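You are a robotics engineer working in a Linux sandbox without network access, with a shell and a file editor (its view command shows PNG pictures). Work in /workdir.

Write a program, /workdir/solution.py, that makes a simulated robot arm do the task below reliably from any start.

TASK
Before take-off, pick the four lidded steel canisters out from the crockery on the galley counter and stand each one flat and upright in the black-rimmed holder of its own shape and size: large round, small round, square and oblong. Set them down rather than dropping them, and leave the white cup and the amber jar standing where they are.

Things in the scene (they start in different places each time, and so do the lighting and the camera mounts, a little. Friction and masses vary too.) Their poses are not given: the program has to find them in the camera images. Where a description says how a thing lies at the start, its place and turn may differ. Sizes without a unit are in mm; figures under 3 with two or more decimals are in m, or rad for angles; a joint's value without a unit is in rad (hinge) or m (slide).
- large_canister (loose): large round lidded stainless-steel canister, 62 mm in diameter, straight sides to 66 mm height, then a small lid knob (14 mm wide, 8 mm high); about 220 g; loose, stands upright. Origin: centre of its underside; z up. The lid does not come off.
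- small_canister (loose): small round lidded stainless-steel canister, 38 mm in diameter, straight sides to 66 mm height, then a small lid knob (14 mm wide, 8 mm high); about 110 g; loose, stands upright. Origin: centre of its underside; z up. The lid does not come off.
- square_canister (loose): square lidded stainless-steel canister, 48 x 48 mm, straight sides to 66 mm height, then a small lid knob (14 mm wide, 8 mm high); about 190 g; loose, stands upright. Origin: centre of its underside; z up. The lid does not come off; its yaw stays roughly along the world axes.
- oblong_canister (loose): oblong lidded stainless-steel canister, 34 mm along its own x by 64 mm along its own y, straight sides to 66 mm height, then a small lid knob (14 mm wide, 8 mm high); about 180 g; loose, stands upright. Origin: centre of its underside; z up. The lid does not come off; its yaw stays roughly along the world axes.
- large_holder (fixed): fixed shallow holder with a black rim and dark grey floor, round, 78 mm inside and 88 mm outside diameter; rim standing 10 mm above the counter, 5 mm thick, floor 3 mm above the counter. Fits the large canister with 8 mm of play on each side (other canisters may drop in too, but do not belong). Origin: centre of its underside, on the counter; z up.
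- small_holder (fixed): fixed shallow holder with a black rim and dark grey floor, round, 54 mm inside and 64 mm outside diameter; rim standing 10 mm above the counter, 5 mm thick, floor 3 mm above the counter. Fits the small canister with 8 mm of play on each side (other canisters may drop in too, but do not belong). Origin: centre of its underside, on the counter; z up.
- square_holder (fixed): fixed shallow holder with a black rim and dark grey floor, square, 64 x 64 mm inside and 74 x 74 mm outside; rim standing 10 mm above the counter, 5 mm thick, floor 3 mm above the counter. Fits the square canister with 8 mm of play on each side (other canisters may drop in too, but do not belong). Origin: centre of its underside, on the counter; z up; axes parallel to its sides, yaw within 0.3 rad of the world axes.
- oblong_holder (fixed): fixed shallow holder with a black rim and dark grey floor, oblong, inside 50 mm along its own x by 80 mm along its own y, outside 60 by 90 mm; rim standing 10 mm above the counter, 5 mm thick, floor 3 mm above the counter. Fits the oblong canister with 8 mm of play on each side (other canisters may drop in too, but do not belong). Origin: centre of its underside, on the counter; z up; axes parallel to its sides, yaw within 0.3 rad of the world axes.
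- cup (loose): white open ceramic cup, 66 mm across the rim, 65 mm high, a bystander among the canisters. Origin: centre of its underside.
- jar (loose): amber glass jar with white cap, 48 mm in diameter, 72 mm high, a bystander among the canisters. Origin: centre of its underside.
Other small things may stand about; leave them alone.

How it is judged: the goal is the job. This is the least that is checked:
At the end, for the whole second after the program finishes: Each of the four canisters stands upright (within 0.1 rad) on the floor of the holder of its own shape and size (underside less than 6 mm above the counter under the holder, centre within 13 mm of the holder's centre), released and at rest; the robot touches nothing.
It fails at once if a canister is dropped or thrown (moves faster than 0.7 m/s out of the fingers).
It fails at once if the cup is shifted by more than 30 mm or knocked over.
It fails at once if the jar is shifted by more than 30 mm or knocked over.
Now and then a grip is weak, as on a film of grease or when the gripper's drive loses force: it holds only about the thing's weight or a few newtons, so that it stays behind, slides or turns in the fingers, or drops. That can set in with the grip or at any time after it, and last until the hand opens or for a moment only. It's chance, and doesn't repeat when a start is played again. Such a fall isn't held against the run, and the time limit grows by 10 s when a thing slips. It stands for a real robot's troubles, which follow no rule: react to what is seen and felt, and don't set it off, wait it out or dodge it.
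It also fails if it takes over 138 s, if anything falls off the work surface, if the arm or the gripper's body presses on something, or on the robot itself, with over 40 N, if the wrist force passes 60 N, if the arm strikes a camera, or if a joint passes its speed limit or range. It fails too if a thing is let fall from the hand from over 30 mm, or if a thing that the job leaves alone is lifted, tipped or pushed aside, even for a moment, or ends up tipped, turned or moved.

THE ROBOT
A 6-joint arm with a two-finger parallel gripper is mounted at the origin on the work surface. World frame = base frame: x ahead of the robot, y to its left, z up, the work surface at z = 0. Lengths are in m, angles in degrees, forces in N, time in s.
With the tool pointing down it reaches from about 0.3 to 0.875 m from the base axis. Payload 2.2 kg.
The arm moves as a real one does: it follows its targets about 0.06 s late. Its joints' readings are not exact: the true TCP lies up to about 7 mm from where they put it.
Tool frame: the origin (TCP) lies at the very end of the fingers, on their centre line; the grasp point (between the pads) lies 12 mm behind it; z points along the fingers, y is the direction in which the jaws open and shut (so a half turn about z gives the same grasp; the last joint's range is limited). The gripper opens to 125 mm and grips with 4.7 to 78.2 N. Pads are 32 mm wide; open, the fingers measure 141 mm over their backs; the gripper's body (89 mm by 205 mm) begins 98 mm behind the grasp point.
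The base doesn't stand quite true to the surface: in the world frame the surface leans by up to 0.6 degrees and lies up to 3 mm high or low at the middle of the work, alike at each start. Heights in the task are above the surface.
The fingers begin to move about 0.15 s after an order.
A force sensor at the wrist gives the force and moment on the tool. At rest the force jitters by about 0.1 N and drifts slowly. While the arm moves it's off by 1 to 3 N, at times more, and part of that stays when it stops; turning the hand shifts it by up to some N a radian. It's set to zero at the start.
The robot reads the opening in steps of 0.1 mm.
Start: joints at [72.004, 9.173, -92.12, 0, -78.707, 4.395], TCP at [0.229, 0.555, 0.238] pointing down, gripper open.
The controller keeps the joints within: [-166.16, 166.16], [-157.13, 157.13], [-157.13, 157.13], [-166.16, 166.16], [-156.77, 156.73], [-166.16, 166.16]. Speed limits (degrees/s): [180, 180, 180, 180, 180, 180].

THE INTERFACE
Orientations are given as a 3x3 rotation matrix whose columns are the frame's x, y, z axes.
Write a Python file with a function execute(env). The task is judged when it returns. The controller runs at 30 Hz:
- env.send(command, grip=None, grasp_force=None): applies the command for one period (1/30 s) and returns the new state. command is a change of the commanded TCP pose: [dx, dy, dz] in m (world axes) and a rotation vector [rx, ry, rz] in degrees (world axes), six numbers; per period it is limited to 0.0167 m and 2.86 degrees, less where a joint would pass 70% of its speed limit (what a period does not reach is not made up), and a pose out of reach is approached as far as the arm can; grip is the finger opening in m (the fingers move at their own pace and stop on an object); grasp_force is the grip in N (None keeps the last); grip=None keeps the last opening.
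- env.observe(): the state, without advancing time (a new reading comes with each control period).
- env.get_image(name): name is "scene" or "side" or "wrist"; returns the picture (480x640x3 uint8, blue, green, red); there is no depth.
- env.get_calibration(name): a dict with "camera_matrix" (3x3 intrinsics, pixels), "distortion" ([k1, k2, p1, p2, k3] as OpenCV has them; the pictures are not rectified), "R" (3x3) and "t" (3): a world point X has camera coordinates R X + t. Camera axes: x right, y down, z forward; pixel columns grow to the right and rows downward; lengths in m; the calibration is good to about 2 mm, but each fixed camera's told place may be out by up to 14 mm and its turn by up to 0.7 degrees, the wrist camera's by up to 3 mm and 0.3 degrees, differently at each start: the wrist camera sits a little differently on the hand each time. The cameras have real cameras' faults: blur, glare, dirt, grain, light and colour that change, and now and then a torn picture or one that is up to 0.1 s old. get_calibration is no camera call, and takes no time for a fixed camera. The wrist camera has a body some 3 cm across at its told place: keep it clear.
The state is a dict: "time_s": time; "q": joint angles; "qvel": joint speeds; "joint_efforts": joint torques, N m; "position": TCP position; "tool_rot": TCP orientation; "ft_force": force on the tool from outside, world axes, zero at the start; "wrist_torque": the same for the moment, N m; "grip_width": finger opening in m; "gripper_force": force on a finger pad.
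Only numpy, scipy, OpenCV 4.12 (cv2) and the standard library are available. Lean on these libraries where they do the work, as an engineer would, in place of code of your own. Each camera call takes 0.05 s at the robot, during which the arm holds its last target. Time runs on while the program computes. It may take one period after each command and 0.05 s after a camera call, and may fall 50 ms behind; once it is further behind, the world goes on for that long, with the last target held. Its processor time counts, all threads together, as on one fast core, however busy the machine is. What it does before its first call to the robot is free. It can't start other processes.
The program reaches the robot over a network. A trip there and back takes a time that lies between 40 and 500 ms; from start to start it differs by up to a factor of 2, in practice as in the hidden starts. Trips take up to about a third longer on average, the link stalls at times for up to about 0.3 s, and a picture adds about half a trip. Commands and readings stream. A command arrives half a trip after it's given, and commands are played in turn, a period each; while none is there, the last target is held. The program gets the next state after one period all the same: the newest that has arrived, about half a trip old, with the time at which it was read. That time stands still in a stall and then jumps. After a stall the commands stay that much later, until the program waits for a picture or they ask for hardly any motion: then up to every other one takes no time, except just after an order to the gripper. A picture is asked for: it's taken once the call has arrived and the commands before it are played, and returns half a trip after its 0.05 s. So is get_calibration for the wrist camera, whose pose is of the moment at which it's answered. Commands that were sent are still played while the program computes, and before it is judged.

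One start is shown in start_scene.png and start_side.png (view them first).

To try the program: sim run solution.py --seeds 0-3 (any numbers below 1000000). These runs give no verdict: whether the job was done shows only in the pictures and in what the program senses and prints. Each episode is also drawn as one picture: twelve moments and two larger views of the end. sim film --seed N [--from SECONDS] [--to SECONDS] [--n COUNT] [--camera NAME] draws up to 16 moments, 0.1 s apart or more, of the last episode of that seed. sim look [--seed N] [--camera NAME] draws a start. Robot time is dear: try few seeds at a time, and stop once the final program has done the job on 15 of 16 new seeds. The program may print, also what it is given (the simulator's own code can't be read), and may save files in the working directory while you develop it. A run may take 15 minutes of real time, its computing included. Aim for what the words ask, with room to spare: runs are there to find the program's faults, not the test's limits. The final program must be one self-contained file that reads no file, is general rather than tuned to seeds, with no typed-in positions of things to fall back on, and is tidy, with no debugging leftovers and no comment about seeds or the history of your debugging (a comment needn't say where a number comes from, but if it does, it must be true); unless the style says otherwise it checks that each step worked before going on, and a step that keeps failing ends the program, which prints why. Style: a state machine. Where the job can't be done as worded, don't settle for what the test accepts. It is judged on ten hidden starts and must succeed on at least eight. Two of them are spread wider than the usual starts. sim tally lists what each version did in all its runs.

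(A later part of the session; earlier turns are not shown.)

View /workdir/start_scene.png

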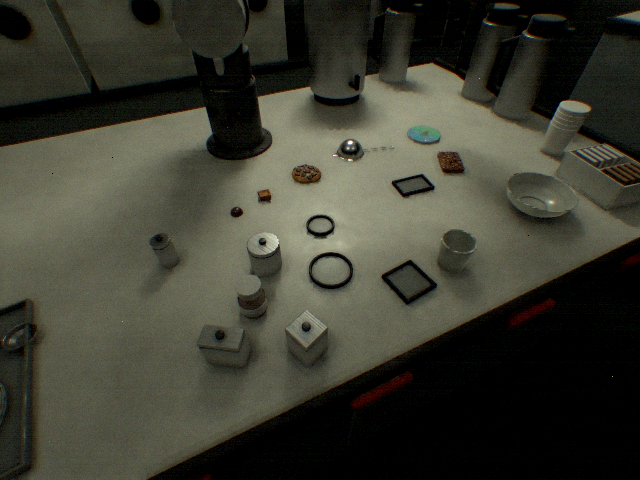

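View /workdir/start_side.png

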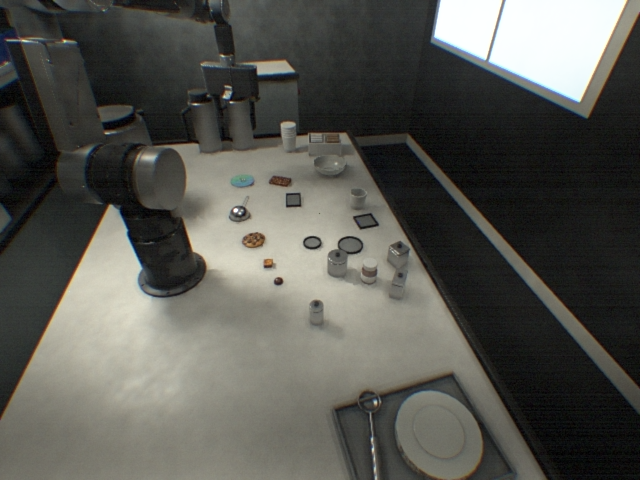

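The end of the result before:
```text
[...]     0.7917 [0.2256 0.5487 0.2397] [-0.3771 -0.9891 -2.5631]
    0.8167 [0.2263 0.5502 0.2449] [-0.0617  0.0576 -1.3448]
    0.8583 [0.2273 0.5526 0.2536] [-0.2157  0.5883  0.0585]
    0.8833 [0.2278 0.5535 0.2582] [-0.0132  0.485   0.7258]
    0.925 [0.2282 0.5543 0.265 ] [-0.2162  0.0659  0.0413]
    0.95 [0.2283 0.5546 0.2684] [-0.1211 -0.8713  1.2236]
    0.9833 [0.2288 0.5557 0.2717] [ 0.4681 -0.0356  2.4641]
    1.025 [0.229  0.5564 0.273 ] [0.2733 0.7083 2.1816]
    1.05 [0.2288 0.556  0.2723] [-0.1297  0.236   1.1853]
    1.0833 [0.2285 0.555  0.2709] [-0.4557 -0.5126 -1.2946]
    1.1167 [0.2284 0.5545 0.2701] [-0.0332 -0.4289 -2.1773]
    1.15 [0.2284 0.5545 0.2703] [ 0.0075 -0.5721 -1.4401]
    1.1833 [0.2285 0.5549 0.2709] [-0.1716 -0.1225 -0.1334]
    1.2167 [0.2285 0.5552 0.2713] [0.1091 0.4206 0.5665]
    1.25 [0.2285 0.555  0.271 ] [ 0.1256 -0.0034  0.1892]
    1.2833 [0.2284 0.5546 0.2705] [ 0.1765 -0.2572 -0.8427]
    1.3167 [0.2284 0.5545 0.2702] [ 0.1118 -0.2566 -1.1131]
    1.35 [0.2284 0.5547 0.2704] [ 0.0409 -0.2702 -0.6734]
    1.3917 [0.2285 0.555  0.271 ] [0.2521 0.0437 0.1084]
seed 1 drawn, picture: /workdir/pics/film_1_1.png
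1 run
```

```bash
cd /workdir; cat > dev/bp.py <<'E'
import numpy as np
R=np.array([[ 0.4362,0.8998,-0.0048],[0.676,-0.3312,-0.6583],[-0.594,0.2839,-0.7527]]);c=np.array([0.9391,-0.1781,0.5348])
for n,(u,v) in dict(obl=(148,303),sq=(220,262),oh=(216,305),sh=(286,339),sqh=(351,320),lh=(293,220),L=(330,265),S=(363,201),cup=(400,201),jar=(432,247),choc=(240,205),tof=(266,188),cookie=(307,165),bell=(350,140),brown=(450,151),bowl=(535,203),tray=(45,296),tray2=(58,455),edge=(330,385),edge2=(560,255),base=(239,133),cups=(550,137),box=(555,165),flask=(510,100),urn=(335,80),a=(120,350),b=(413,184),c=(305,350),d=(445,268)).items():
    d=R.T@np.array([(u-319.5)/330.27,(v-239.5)/330.27,1]);print(n,(c-d*c[2]/d[2]).round(3))
E
python3 dev/bp.py; for s in 4 5 6 7 8 9 10 11 12; do sim look --seed $s; done; python3 -c "
import cv2,numpy as np
im=[cv2.imread(f'pics/look_{i}.png') for i in range(5,14)]
cv2.imwrite('data/m.png',np.vstack([np.hstack([x[100:430] for x in im[i*3:i*3+3]]) for i in range(3)]))"
```

View /workdir/data/m.png

```text
obl [ 0.518 -0.329  0.   ]
sq [ 0.483 -0.185  0.   ]
oh [ 0.577 -0.217  0.   ]
sh [ 0.695 -0.126  0.   ]
sqh [ 0.712 -0.009  0.   ]
lh [ 0.438 -0.005  0.   ]
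L [0.588 0.013 0.   ]
S [0.453 0.17  0.   ]
cup [0.492 0.25  0.   ]
jar [0.64  0.227 0.   ]
choc [ 0.336 -0.098  0.   ]
tof [ 0.305 -0.022  0.   ]
cookie [0.264 0.109 0.   ]
bell [0.209 0.272 0.   ]
brown [0.382 0.495 0.   ]
bowl [0.638 0.532 0.   ]
tray [ 0.417 -0.501  0.   ]
tray2 [ 0.713 -0.471  0.   ]
edge [ 0.794 -0.093  0.   ]
edge2 [0.773 0.449 0.   ]
base [ 0.028 -0.008  0.   ]
cups [0.455 0.805 0.   ]
box [0.556 0.702 0.   ]
flask [0.236 0.878 0.   ]
urn [-0.167  0.419  0.   ]
a [ 0.591 -0.382  0.   ]
b [0.454 0.316 0.   ]
c [ 0.726 -0.105  0.   ]
d [0.695 0.216 0.   ]
picture: /workdir/pics/look_5.png
picture: /workdir/pics/look_6.png
picture: /workdir/pics/look_7.png
picture: /workdir/pics/look_8.png
picture: /workdir/pics/look_9.png
picture: /workdir/pics/look_10.png
picture: /workdir/pics/look_11.png
picture: /workdir/pics/look_12.png
picture: /workdir/pics/look_13.png
```

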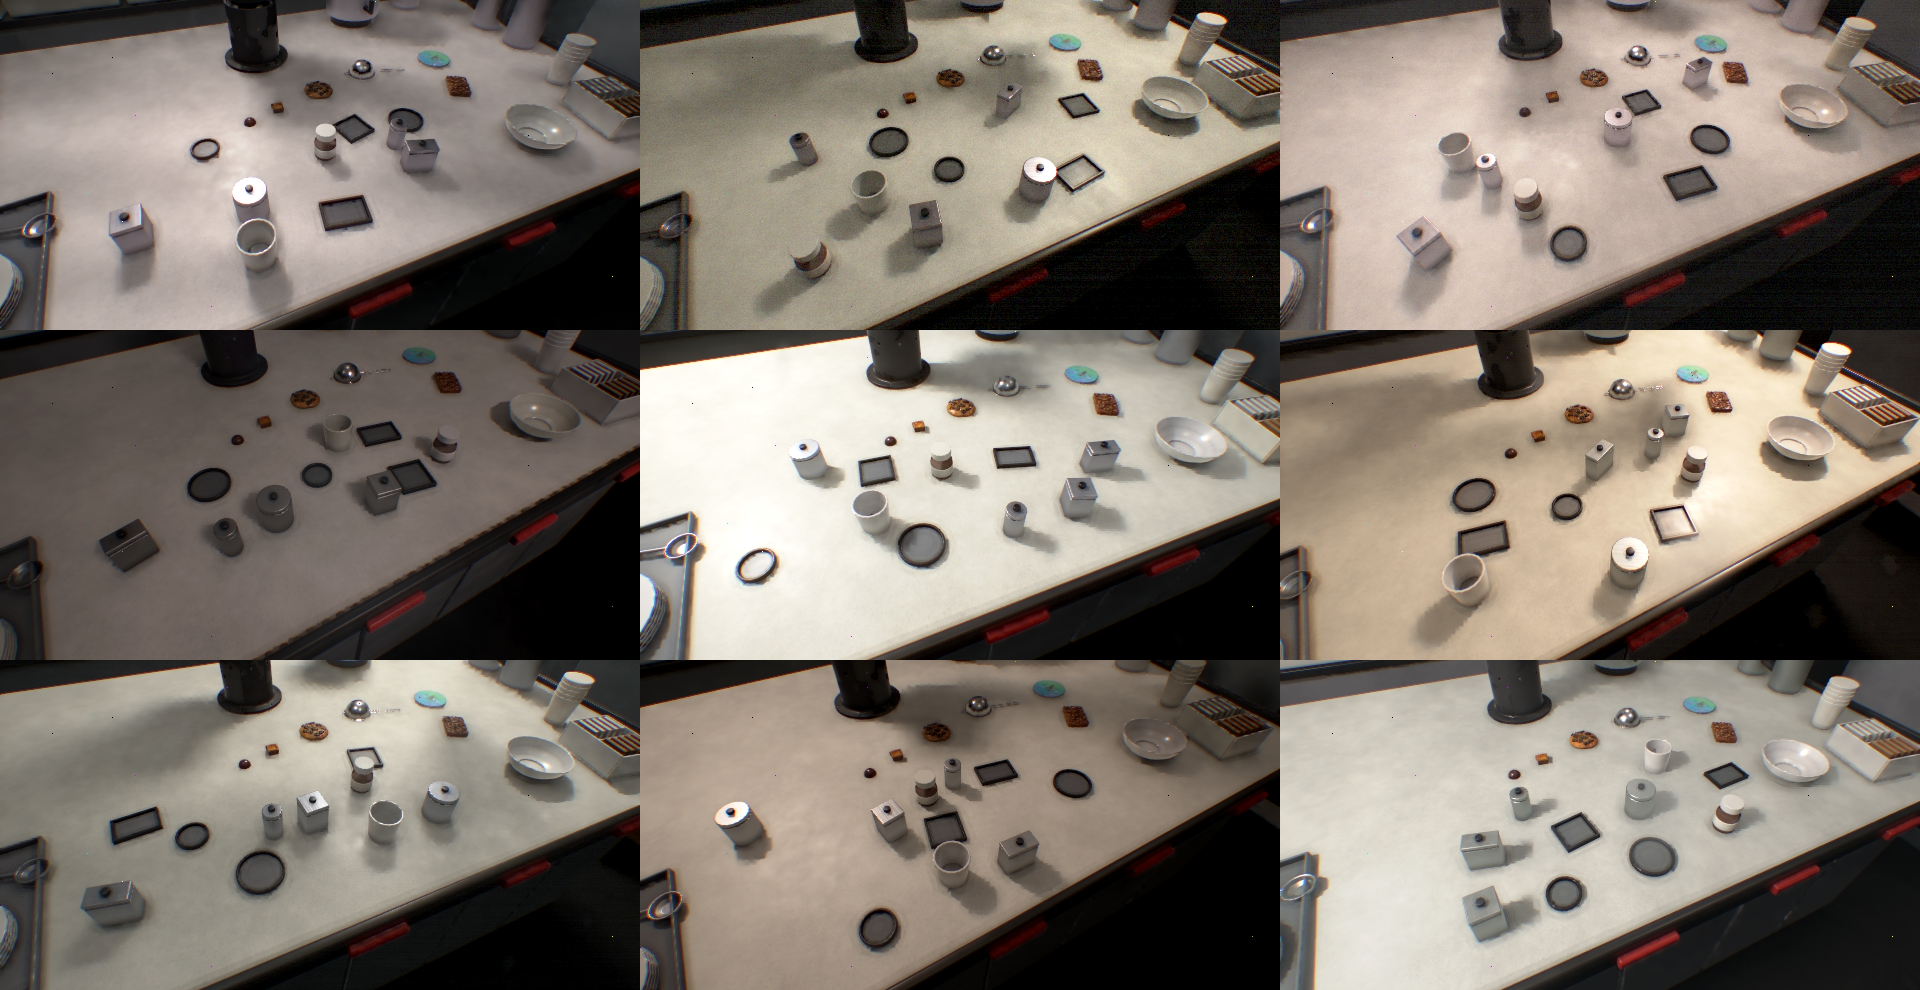

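```bash
cd /workdir; cat > dev/collect.py <<'E'
import numpy as np, cv2, pickle, os, time
from scipy.spatial.transform import Rotation as Ro
def down(yaw):
    c,s=np.cos(yaw),np.sin(yaw); return np.array([[c,s,0],[s,-c,0],[0,0,-1.]])
def execute(env):
    np.set_printoptions(precision=4,suppress=True)
    P=np.array([0.229,0.555,0.238]); R=down(np.radians(72.004-4.395)); log=[]; shots=[]
    def shot(n):
        im=env.get_image(n); s=env.observe(); c=env.get_calibration(n); shots.append((n,im,s,c,env.observe()))
    def move(p,yaw,g,v=0.3):
        nonlocal P,R
        d=np.array(p)-P; rv=Ro.from_matrix(down(yaw)@R.T).as_rotvec(degrees=True)
        n=int(30*max(1.875*np.linalg.norm(d)/v/1.3,1.875*np.linalg.norm(rv)/80,0.4))
        t=np.linspace(0,1,n+1); u=np.diff(10*t**3-15*t**4+6*t**5); P0=P.copy()
        for k in u:
            P0=P0+d*k; log.append((P0,env.send([*(d*k),*(rv*k)],grip=g)))
        P=np.array(p,float);R=down(yaw)
        for i in range(12): log.append((P,env.send([0]*6)))
        s=log[-1][1]; print(round(s['time_s'],2),(s['position']-P)*1e3,Ro.from_matrix(s['tool_rot']@R.T).as_rotvec(degrees=True),s['ft_force'],s['q'].round())
    shot('scene');shot('side')
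    for y in (0.3,0.1,-0.1,-0.3):
        move([0.62,y,0.29],0,0.0); shot('wrist')
    move([0.55,-0.1,0.12],0,0.09); shot('wrist')
    move([0.55,0.1,0.12],1.57,0.09); shot('wrist')
    i=0
    while os.path.exists(f'/workdir/data/c{i}.pkl'): i+=1
    pickle.dump((shots,log),open(f'/workdir/data/c{i}.pkl','wb')); print('saved',i)
E
sim run dev/collect.py --seeds 5-9; ls data
```

```text
seed 5: ran (14.17 s)
  peaks (forces smoothed over 0.04 s; joint_speed as a share of its limit): {'wrist_N': 11.19, 'joint_speed': 0.34}
  printed:
    2.96 [-0.8022 -0.0723  0.5731] [-0.0259  0.0003  0.0354] [ 0.5054 -0.3631 -0.5183] [ 30.  21. -73.  -0. -86.  30.]
    4.57 [-0.4686  0.2319  1.2068] [ 0.0565 -0.0464  0.0094] [ 0.426  -0.0844 -0.5605] [ 13.  12. -83.   0. -85.  13.]
    6.17 [-0.4798  0.1018  0.3754] [-0.0181 -0.0029  0.0468] [ 0.5536 -0.4746 -0.5275] [ -5.  12. -83.  -0. -85.  -5.]
    7.79 [-0.1658  0.4747  0.6659] [ 0.0201 -0.0094  0.0533] [ 0.4256 -0.4116 -0.3576] [-22.  21. -73.   0. -86. -22.]
    9.78 [ 0.3533 -0.08    1.5219] [-0.0313 -0.1064  0.0467] [ 0.5962 -0.2799 -0.3078] [  -6.    9. -106.   -0.  -66.   -6.]
    12.55 [-0.4747 -0.397   0.411 ] [ 0.009  -0.0019 -0.0251] [-0.01   -0.4983 -0.6732] [  15.    9. -106.    0.  -66.  -75.]
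    saved 1
seed 6: ran (14.02 s)
  peaks (forces smoothed over 0.04 s; joint_speed as a share of its limit): {'wrist_N': 2.71, 'joint_speed': 0.34}
  printed:
    2.94 [-0.7787 -0.0782  0.5802] [-0.0255 -0.0013  0.0341] [ 0.2953 -0.7734 -0.5829] [ 30.  21. -73.  -0. -86.  30.]
    4.53 [-0.499   0.1449  0.8996] [ 0.0273 -0.0238  0.0186] [ 0.2784 -0.9263 -0.5309] [ 13.  12. -83.   0. -85.  13.]
    6.12 [-0.4668  0.1021  0.3922] [-0.019  -0.0043  0.0478] [ 0.2349 -0.6528 -0.4694] [ -5.  12. -83.  -0. -85.  -5.]
    7.71 [-0.177   0.469   0.6622] [ 0.0198 -0.0084  0.0529] [ 0.4065 -0.5609 -0.2921] [-22.  21. -73.   0. -86. -22.]
    9.67 [ 0.3191 -0.0822  1.4817] [-0.0297 -0.1013  0.0448] [ 0.5307 -0.6513 -0.2657] [  -6.    9. -106.   -0.  -66.   -6.]
    12.43 [-0.4788 -0.3766  0.4118] [ 0.012  -0.001  -0.0266] [-0.352  -0.228  -0.3199] [  15.    9. -106.    0.  -66.  -75.]
    saved 1
seed 7: ran (15.18 s)
  peaks (forces smoothed over 0.04 s; joint_speed as a share of its limit): {'wrist_N': 2.87, 'joint_speed': 0.34}
  printed:
    3.09 [-0.8791 -0.0191  0.4897] [-0.0267  0.007   0.0407] [-0.1626 -0.4449 -0.5198] [ 30.  21. -73.  -0. -86.  30.]
    4.84 [-0.5394  0.0886  1.0407] [ 0.0341 -0.0334  0.0115] [-0.2793 -0.3659 -0.5945] [ 13.  12. -83.   0. -85.  13.]
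    6.58 [-0.5778  0.0593  0.2196] [-0.0195  0.01    0.044 ] [-0.0769 -0.3461 -0.4101] [ -5.  12. -83.  -0. -85.  -5.]
    8.33 [-0.2013  0.4559  0.5756] [ 0.0259 -0.0005  0.0491] [-0.0248 -0.4292 -0.5612] [-22.  21. -73.   0. -87. -22.]
    10.45 [ 0.4612 -0.1924  1.6614] [-0.0399 -0.1259  0.044 ] [ 0.2228 -0.607  -0.2632] [  -6.    9. -106.   -0.  -66.   -6.]
    13.35 [-0.5267 -0.4968  0.2982] [ 0.0121 -0.0278 -0.0546] [-0.0381 -0.2302 -0.504 ] [  15.    9. -106.    0.  -66.  -75.]
    saved 2
seed 8: ran (14.12 s)
  peaks (forces smoothed over 0.04 s; joint_speed as a share of its limit): {'wrist_N': 2.71, 'joint_speed': 0.34}
  printed:
    2.95 [-0.7963 -0.0805  0.5743] [-0.0269 -0.0003  0.035 ] [-0.3549  0.4308 -0.5455] [ 30.  21. -73.  -0. -86.  30.]
    4.55 [-0.5073  0.1372  0.9058] [ 0.0281 -0.024   0.0176] [-0.178   0.5614 -0.4782] [ 13.  12. -83.   0. -85.  13.]
    6.16 [-0.4793  0.0975  0.3775] [-0.0189 -0.0031  0.047 ] [-0.0742  0.488  -0.3284] [ -5.  12. -83.  -0. -85.  -5.]
    7.77 [-0.167   0.4695  0.6692] [ 0.0197 -0.0096  0.0531] [-0.1258  0.766  -0.1947] [-22.  21. -73.   0. -86. -22.]
    9.74 [ 0.3532 -0.0748  1.5206] [-0.0307 -0.1064  0.0464] [-0.2033  0.9984 -0.254 ] [  -6.    9. -106.   -0.  -66.   -6.]
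    12.51 [-0.4881 -0.3536  0.4056] [ 0.0152 -0.0004 -0.0278] [ 0.3518 -0.2485 -0.4184] [  15.    9. -106.    0.  -66.  -75.]
    saved 0
seed 9: ran (14.23 s)
  peaks (forces smoothed over 0.04 s; joint_speed as a share of its limit): {'wrist_N': 3.15, 'joint_speed': 0.34}
  printed:
    2.97 [-0.9089  0.1055  0.5263] [-0.007   0.0125  0.0383] [-0.437  -0.2966 -0.5548] [ 30.  21. -73.   0. -86.  30.]
    4.59 [-0.437  -0.0992  0.9376] [-0.0072 -0.0339  0.0214] [-0.3304 -0.5862 -0.4942] [ 13.  12. -83.  -0. -85.  13.]
    6.2 [-0.4831  0.3504  0.3091] [ 0.0191 -0.0035  0.0428] [-0.4015 -0.4689 -0.6826] [ -5.  12. -83.   0. -85.  -5.]
    7.83 [-0.2867  0.1596  0.7237] [-0.0256  0.0084  0.0562] [-0.2648 -0.6031 -0.5257] [-22.  21. -73.  -0. -86. -22.]
    9.82 [0.3627 0.2233 1.4747] [ 0.0134 -0.111   0.0258] [-0.3985 -0.623  -0.2712] [  -6.    9. -106.    0.  -66.   -6.]
    12.6 [-0.4501 -0.4635  0.4233] [-0.0013 -0.0048 -0.02  ] [ 0.0089 -0.3873 -0.6586] [  15.    9. -106.   -0.  -66.  -75.]
    saved 3
seed 5 drawn, picture: /workdir/pics/film_6_5.png
seed 6 drawn, picture: /workdir/pics/film_6_6.png
seed 7 drawn, picture: /workdir/pics/film_6_7.png
seed 8 drawn, picture: /workdir/pics/film_6_8.png
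seed 9 drawn, picture: /workdir/pics/film_6_9.png
5 run
c0.pkl
c1.pkl
c2.pkl
c3.pkl
m.png
```

```bash
cd /workdir; python3 -c "
import cv2,numpy as np,pickle
np.set_printoptions(precision=4,suppress=True,linewidth=150)
for k in range(4):
    sh,log=pickle.load(open(f'data/c{k}.pkl','rb'))
    im=[s[1] for s in sh[2:]]
    cv2.imwrite(f'data/w{k}.png',np.vstack([np.hstack(im[:3]),np.hstack(im[3:])]))
    print(k,sh[0][2]['position'],max((np.linalg.norm(s['ft_force']),s['time_s']) for p,s in log))
    for n,i,s,c,s2 in sh[2:]:
        T=s2['tool_rot'];R=c['R'];print(s['time_s'],s2['time_s'],T.T@(-R.T@c['t']-s2['position'])*1e3,(T.T@R.T)[2])
for p,s in log[60:160:2]: print(round(s['time_s'],2),p,(s['position']-p)*1e3,s['ft_force'],s['grip_width'],s['gripper_force'])
"
```

View /workdir/data/w0.png

View /workdir/data/w2.png

View /workdir/pics/film_6_5.png

```text
0 [0.2259 0.5497 0.2293] (np.float64(3.775402926569124), 6.7667)
3.1333 3.2167 [  76.3644  -16.3254 -205.9502] [ 0.0001 -0.2391  0.971 ]
4.7417 4.825 [  76.3641  -16.3239 -205.9485] [ 0.0001 -0.2391  0.971 ]
6.3417 6.4333 [  76.3635  -16.3202 -205.9491] [ 0.0001 -0.2391  0.971 ]
7.95 8.0417 [  76.3635  -16.3239 -205.9544] [ 0.0001 -0.2391  0.971 ]
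9.925 10.0083 [  76.364   -16.3248 -205.9476] [ 0.0001 -0.2391  0.971 ]
12.6917 12.775 [  76.3633  -16.3253 -205.9494] [ 0.0001 -0.2391  0.971 ]
1 [0.2259 0.5497 0.2293] (np.float64(3.3703291275411997), 4.0333)
3.15 3.2333 [  76.3655  -16.3278 -205.949 ] [ 0.0001 -0.2391  0.971 ]
4.7083 4.7917 [  76.3653  -16.3312 -205.9457] [ 0.0001 -0.2391  0.971 ]
6.3 6.375 [  76.3657  -16.3372 -205.9467] [ 0.0001 -0.2391  0.971 ]
7.9833 8.075 [  76.3634  -16.3261 -205.9534] [ 0.0001 -0.2391  0.971 ]
9.9583 10.05 [  76.3647  -16.3272 -205.9476] [ 0.0001 -0.2391  0.971 ]
12.6 12.6833 [  76.366   -16.3314 -205.9453] [ 0.0001 -0.2391  0.971 ]
2 [0.2259 0.5497 0.2293] (np.float64(4.307911326455072), 11.7917)
3.3583 3.5083 [  76.3644  -16.3303 -205.9465] [ 0.0001 -0.2391  0.971 ]
5.1 5.25 [  76.3644  -16.3301 -205.9456] [ 0.0001 -0.2392  0.971 ]
6.85 7.0 [  76.3648  -16.3335 -205.9429] [ 0.0001 -0.2391  0.971 ]
8.6083 8.75 [  76.365   -16.3328 -205.9389] [ 0.0001 -0.2392  0.971 ]
10.7167 10.8583 [  76.3771  -16.3362 -205.9675] [ 0.0001 -0.2391  0.971 ]
13.6667 13.8167 [  76.3591  -16.3299 -205.9449] [ 0.0001 -0.2391  0.971 ]
3 [0.2259 0.5498 0.2294] (np.float64(4.383887297046989), 5.7083)
3.1667 3.2583 [  76.3693  -16.3287 -205.9507] [ 0.0001 -0.2391  0.971 ]
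4.7833 4.875 [  76.3704  -16.3254 -205.9532] [ 0.0001 -0.2391  0.971 ]
6.4 6.4917 [  76.3691  -16.3293 -205.9473] [ 0.0001 -0.2391  0.971 ]
8.0167 8.1167 [  76.3681  -16.3282 -205.955 ] [ 0.0001 -0.2391  0.971 ]
10.0083 10.1 [  76.3926  -16.3374 -205.9835] [ 0.0001 -0.2391  0.971 ]
12.7917 12.8917 [  76.366   -16.3284 -205.9475] [ 0.0001 -0.2391  0.971 ]
2.37 [0.6176 0.3016 0.2897] [-13.029    6.0467  -2.2287] [ 1.047  -1.3577 -0.1513] 0.000416 0.0
2.43 [0.6192 0.3005 0.2899] [-8.552   3.5181 -1.5098] [ 0.3403 -0.3569 -0.6308] 0.000416 0.0
2.5 [0.6199 0.3001 0.29  ] [-4.9282  1.6617 -0.7718] [ 0.3225 -1.0055 -0.2936] 0.000416 0.0
2.57 [0.62 0.3  0.29] [-2.3987  0.4171 -0.1897] [ 0.0511 -0.8398 -0.3382] 0.000416 0.0
2.63 [0.62 0.3  0.29] [-1.1472 -0.0753  0.1837] [ 0.1553 -0.6859 -0.3148] 0.000416 0.0
2.7 [0.62 0.3  0.29] [-0.8346 -0.0351  0.4172] [-0.2816 -0.4135 -0.5364] 0.000416 0.0
2.77 [0.62 0.3  0.29] [-0.9193  0.1333  0.5519] [-0.6751 -0.2644 -0.5912] 0.000416 0.0
2.83 [0.62 0.3  0.29] [-0.8594  0.0235  0.5024] [-0.4906 -0.4889 -0.5697] 0.000416 0.0
2.9 [0.62 0.3  0.29] [-0.9009  0.004   0.4283] [-0.2763 -0.2657 -0.6446] 0.000416 0.0
2.97 [0.62 0.3  0.29] [-0.9089  0.1055  0.5263] [-0.437  -0.2966 -0.5548] 0.000416 0.0
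3.33 [0.62   0.2993 0.29  ] [-0.6506  0.6711  0.6009] [-0.4692 -0.3693 -0.6127] 0.000416 0.0
3.39 [0.62   0.2953 0.29  ] [-0.5742  4.4995  0.4988] [-0.219  -0.5345 -0.7167] 0.000416 0.0
3.46 [0.62   0.2861 0.29  ] [-0.518  13.6087  0.5212] [-0.6706 -0.1855 -0.7508] 0.000416 0.0
3.52 [0.62   0.2711 0.29  ] [-0.2544 26.8686  0.4997] [ 0.0829  1.525  -0.4347] 0.000416 0.0
3.59 [0.62   0.2507 0.29  ] [-0.7462 39.8402  0.1403] [-0.2148  1.9008 -0.9954] 0.000416 0.0
3.66 [0.62   0.2264 0.29  ] [-0.8668 50.4229 -0.0863] [-0.3564  2.3553 -0.6633] 0.000416 0.0
3.73 [0.62 0.2  0.29] [-0.9041 57.0735  0.2435] [-1.1806  0.4762 -1.2722] 0.000416 0.0
3.79 [0.62   0.1736 0.29  ] [-0.7801 59.5191  0.8517] [-0.2719 -0.0981 -0.6937] 0.000416 0.0
3.86 [0.62   0.1493 0.29  ] [-0.7123 57.0533  1.3883] [-0.1846 -1.3013  0.3218] 0.000416 0.0
3.92 [0.62   0.1289 0.29  ] [-0.6711 49.8651  1.8143] [-0.5709 -0.9713 -0.0193] 0.000416 0.0
3.99 [0.62   0.1139 0.29  ] [-0.661  38.97    2.1139] [ 0.4379 -1.576  -0.7266] 0.000416 0.0
4.06 [0.62   0.1047 0.29  ] [-0.6203 25.7411  2.2846] [-0.2329 -2.8323 -0.6545] 0.000416 0.0
4.12 [0.62   0.1007 0.29  ] [-0.5745 12.4144  2.331 ] [-0.2968 -2.9752 -0.3423] 0.000416 0.0
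4.19 [0.62 0.1  0.29] [-0.4763  1.9436  2.2573] [-0.2629 -2.3228 -0.147 ] 0.000416 0.0
4.26 [0.62 0.1  0.29] [-0.2217 -2.6104  1.9269] [-0.1422 -2.2669 -0.3879] 0.000416 0.0
4.33 [0.62 0.1  0.29] [-0.2612 -2.3114  1.3905] [-0.2259 -0.401  -0.6069] 0.000416 0.0
4.38 [0.62 0.1  0.29] [-0.309  -1.5113  1.4932] [-0.4431 -0.1177 -0.6336] 0.000416 0.0
4.46 [0.62 0.1  0.29] [-0.1638 -0.8923  1.7447] [-0.1878 -0.2512 -0.1216] 0.000416 0.0
4.52 [0.62 0.1  0.29] [-0.4063 -0.3139  1.2768] [-0.4866 -0.2079 -0.5932] 0.000416 0.0
4.59 [0.62 0.1  0.29] [-0.437  -0.0992  0.9376] [-0.3304 -0.5862 -0.4942] 0.000416 0.0
4.94 [0.62   0.0993 0.29  ] [-0.4684  0.8268  0.616 ] [-0.3394 -0.5526 -0.3496] 0.000416 0.0
5.01 [0.62   0.0953 0.29  ] [-0.4672  4.8382  0.6081] [-0.3457 -0.61   -0.3757] 0.000416 0.0
5.08 [0.62   0.0861 0.29  ] [-0.4803 14.0493  0.5799] [-0.189  -0.5236 -0.099 ] 0.000416 0.0
5.14 [0.62   0.0711 0.29  ] [-0.6766 28.2433  0.0197] [-0.2453  1.8243 -0.1769] 0.000416 0.0
5.21 [0.62   0.0507 0.29  ] [-1.0356 41.7139 -0.8533] [-0.1205  2.0881 -0.7488] 0.000416 0.0
5.27 [0.62   0.0264 0.29  ] [-1.0828 54.1027 -0.8882] [-0.132   0.9529 -1.1591] 0.000416 0.0
5.34 [0.62 0.   0.29] [-0.8252 59.0665 -0.3892] [ 0.4768  0.7344 -0.6591] 0.000416 0.0
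5.41 [ 0.62   -0.0264  0.29  ] [-0.7356 61.6204 -0.1311] [ 0.8043  0.522  -0.166 ] 0.000416 0.0
5.47 [ 0.62   -0.0507  0.29  ] [-0.7234 59.1053  0.005 ] [-0.8779 -0.316  -0.338 ] 0.000416 0.0
5.54 [ 0.62   -0.0711  0.29  ] [-0.7708 51.8951 -0.0128] [ 1.0672 -0.804   0.6371] 0.000416 0.0
5.61 [ 0.62   -0.0861  0.29  ] [-1.7587 40.9282 -0.4647] [-0.2664 -2.1032 -1.0365] 0.000416 0.0
5.67 [ 0.62   -0.0953  0.29  ] [-1.7615 27.7517 -0.7989] [-0.9549 -3.2041 -0.6461] 0.000416 0.0
5.74 [ 0.62   -0.0993  0.29  ] [-1.5109 14.2737 -0.9036] [ 0.3742 -3.5224 -0.2031] 0.000416 0.0
5.81 [ 0.62 -0.1   0.29] [-1.3935  3.7122 -1.0464] [-0.527  -2.7608 -0.838 ] 0.000416 0.0
5.88 [ 0.62 -0.1   0.29] [-1.2212 -1.121  -0.9358] [-0.3129 -2.039  -0.9251] 0.000416 0.0
5.94 [ 0.62 -0.1   0.29] [-0.9151 -1.079  -0.4866] [-0.3428 -0.8712 -0.6468] 0.000416 0.0
6.01 [ 0.62 -0.1   0.29] [-0.6506 -0.301   0.0291] [-0.2831 -0.1676 -0.4374] 0.000416 0.0
6.08 [ 0.62 -0.1   0.29] [-0.5795 -0.1298  0.0844] [-0.2892 -0.6943 -0.6822] 0.000416 0.0
6.14 [ 0.62 -0.1   0.29] [-0.5814  0.3562  0.1102] [-0.2717 -0.219  -0.6794] 0.000416 0.0
6.2 [ 0.62 -0.1   0.29] [-0.4831  0.3504  0.3091] [-0.4015 -0.4689 -0.6826] 0.000416 0.0
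```

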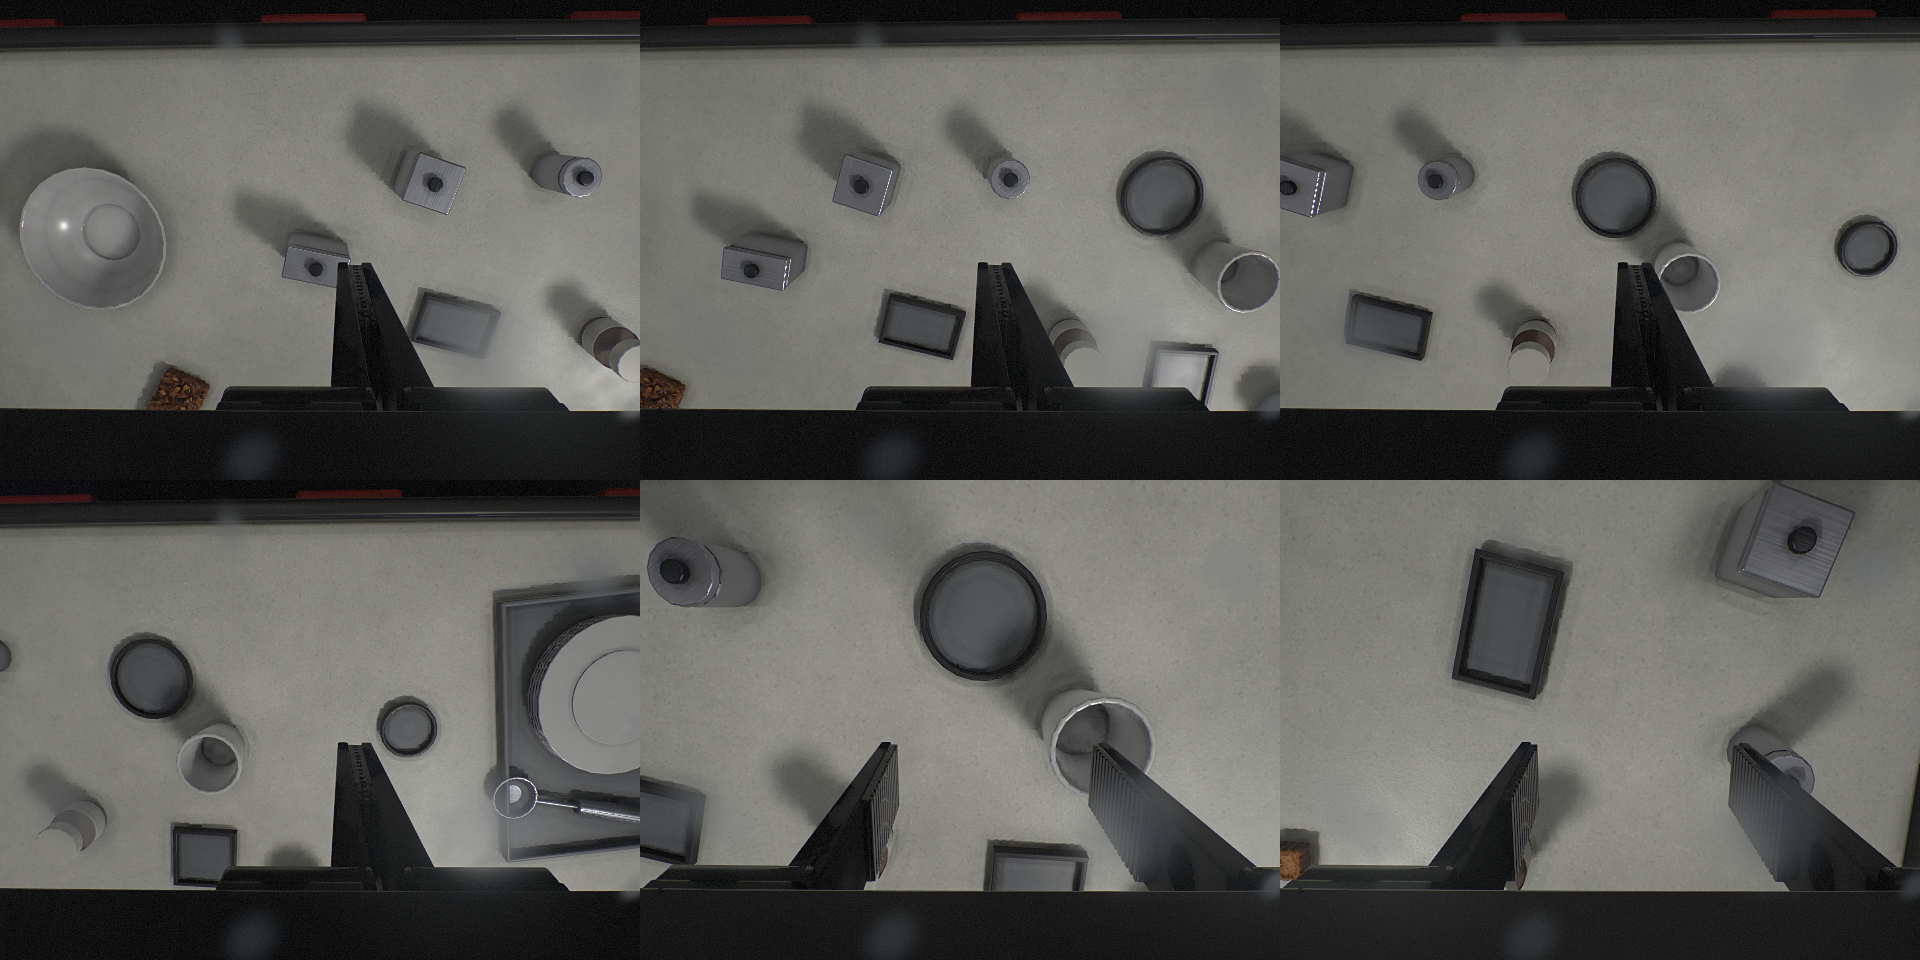

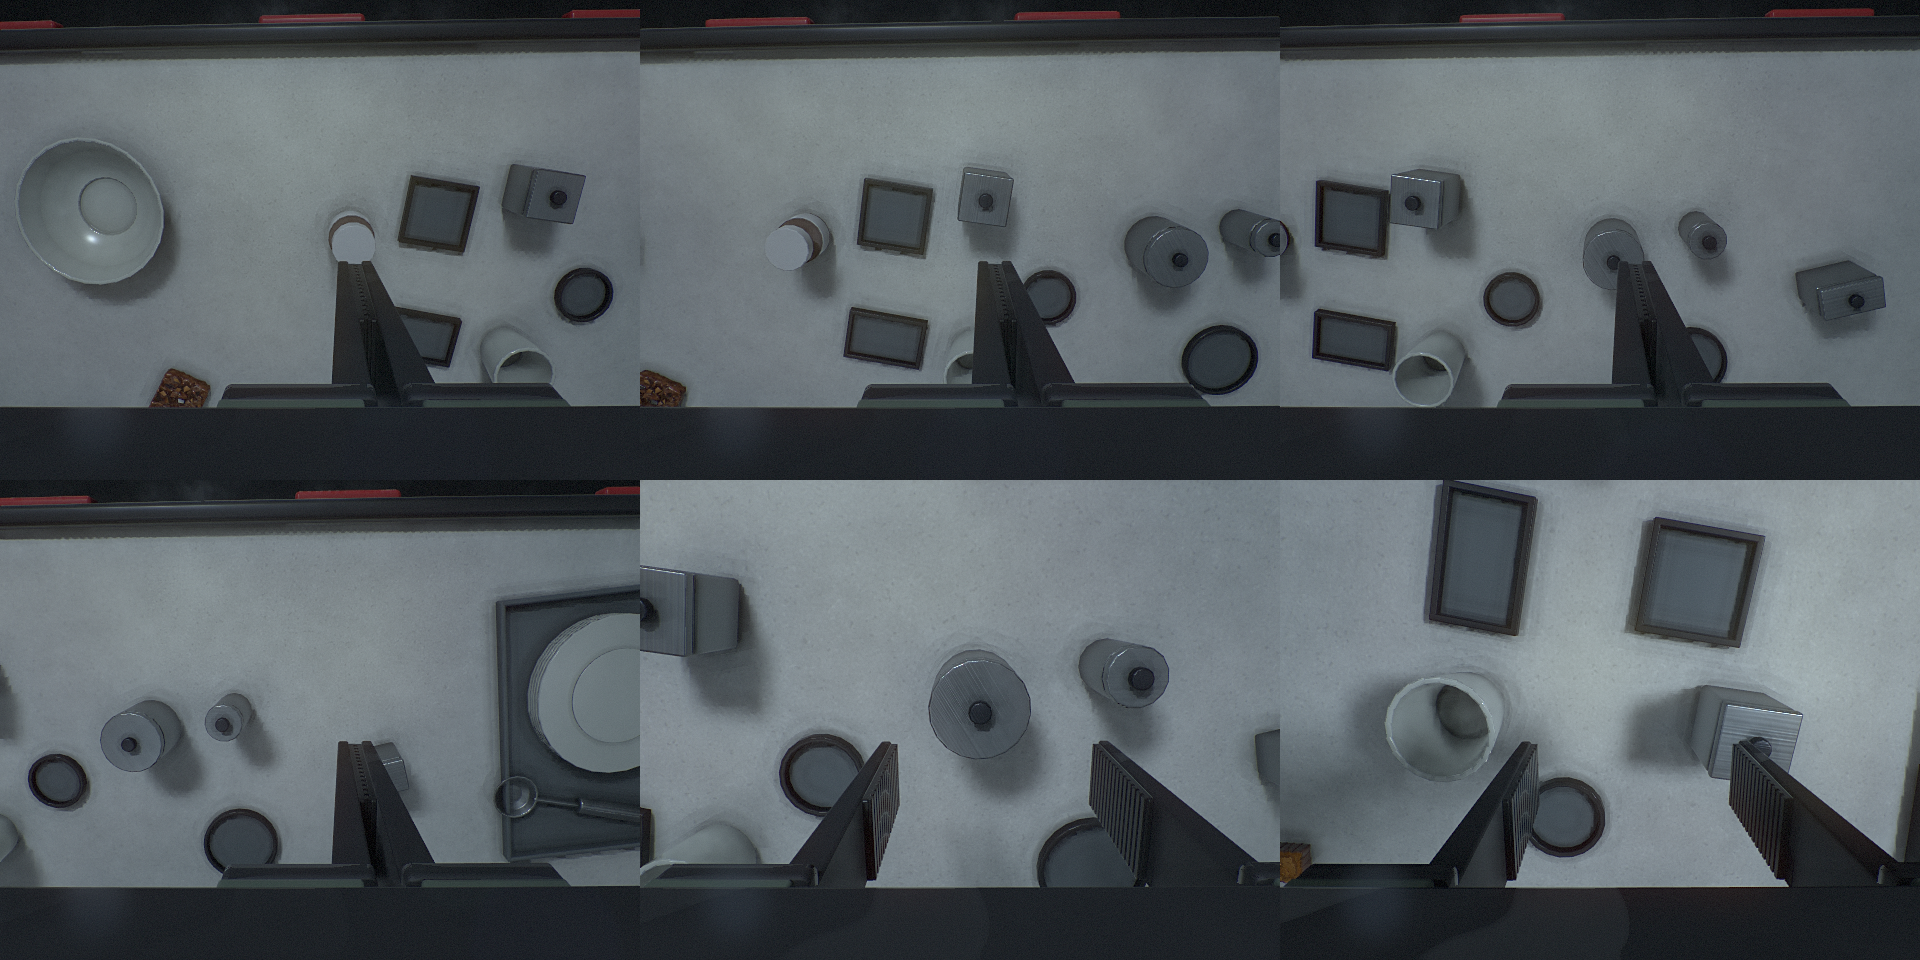

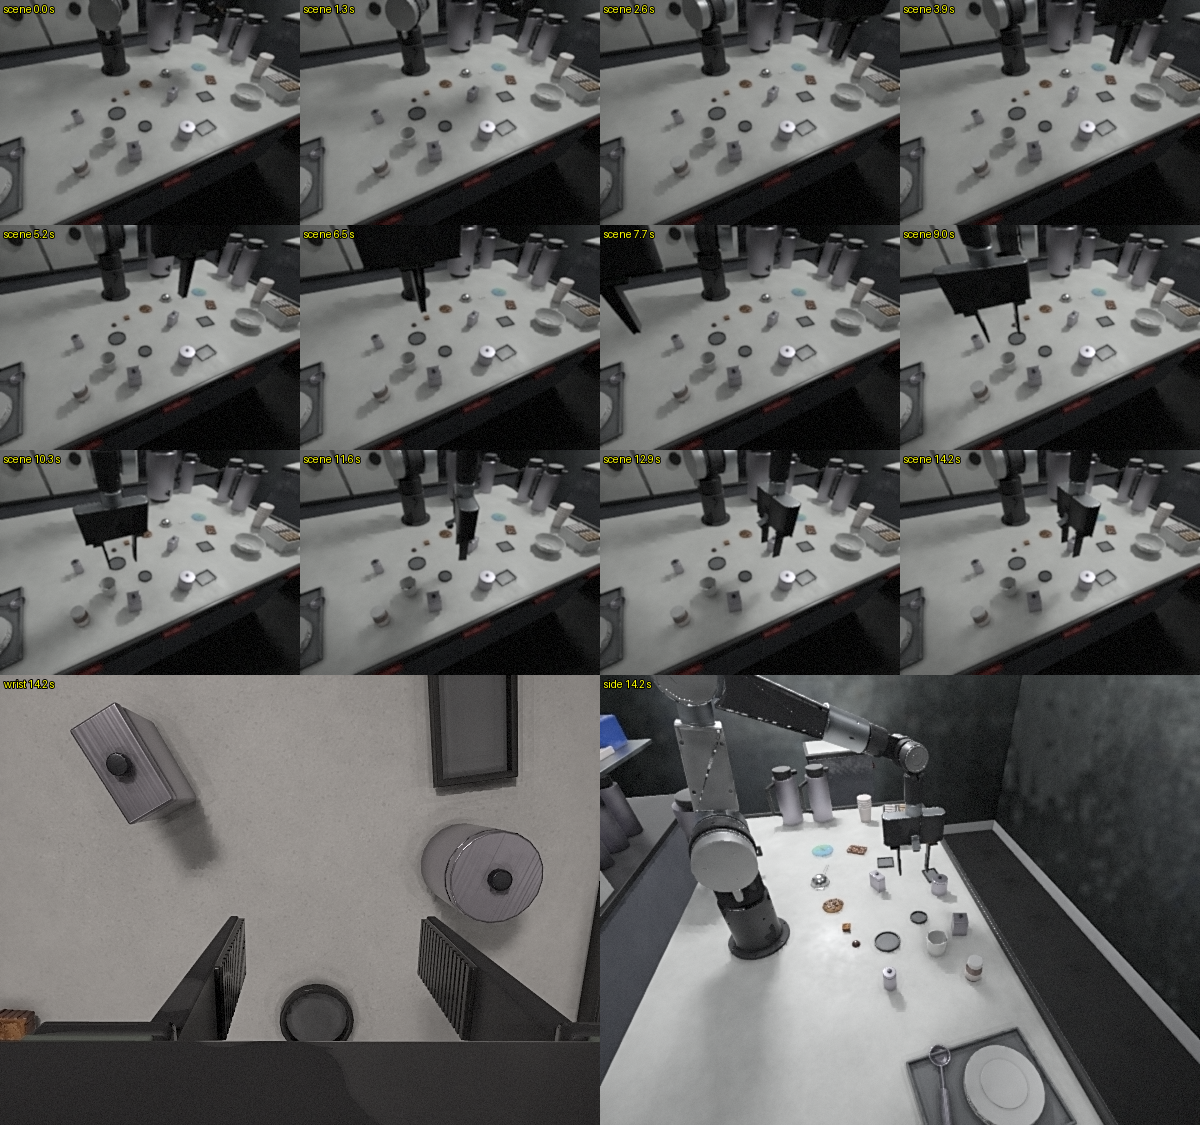

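```bash
cd /workdir; python3 -c "
import cv2,numpy as np
a=cv2.imread('data/w0.png');b=cv2.imread('data/w2.png')
def c(im,x,y,r=60): return cv2.resize(im[y-r:y+r,x-r:x+r],(480,480),interpolation=cv2.INTER_CUBIC)
t=[c(a,1530,345),c(a,70,830),c(b,352,240),c(b,795,240),c(b,980,705,70),c(b,1125,675),c(b,1745,730,70),c(b,1445,725,75)]
cv2.imwrite('data/z.png',cv2.convertScaleAbs(np.vstack([np.hstack(t[:4]),np.hstack(t[4:])]),alpha=1.5))"
```

View /workdir/data/z.png

View /workdir/data/w3.png

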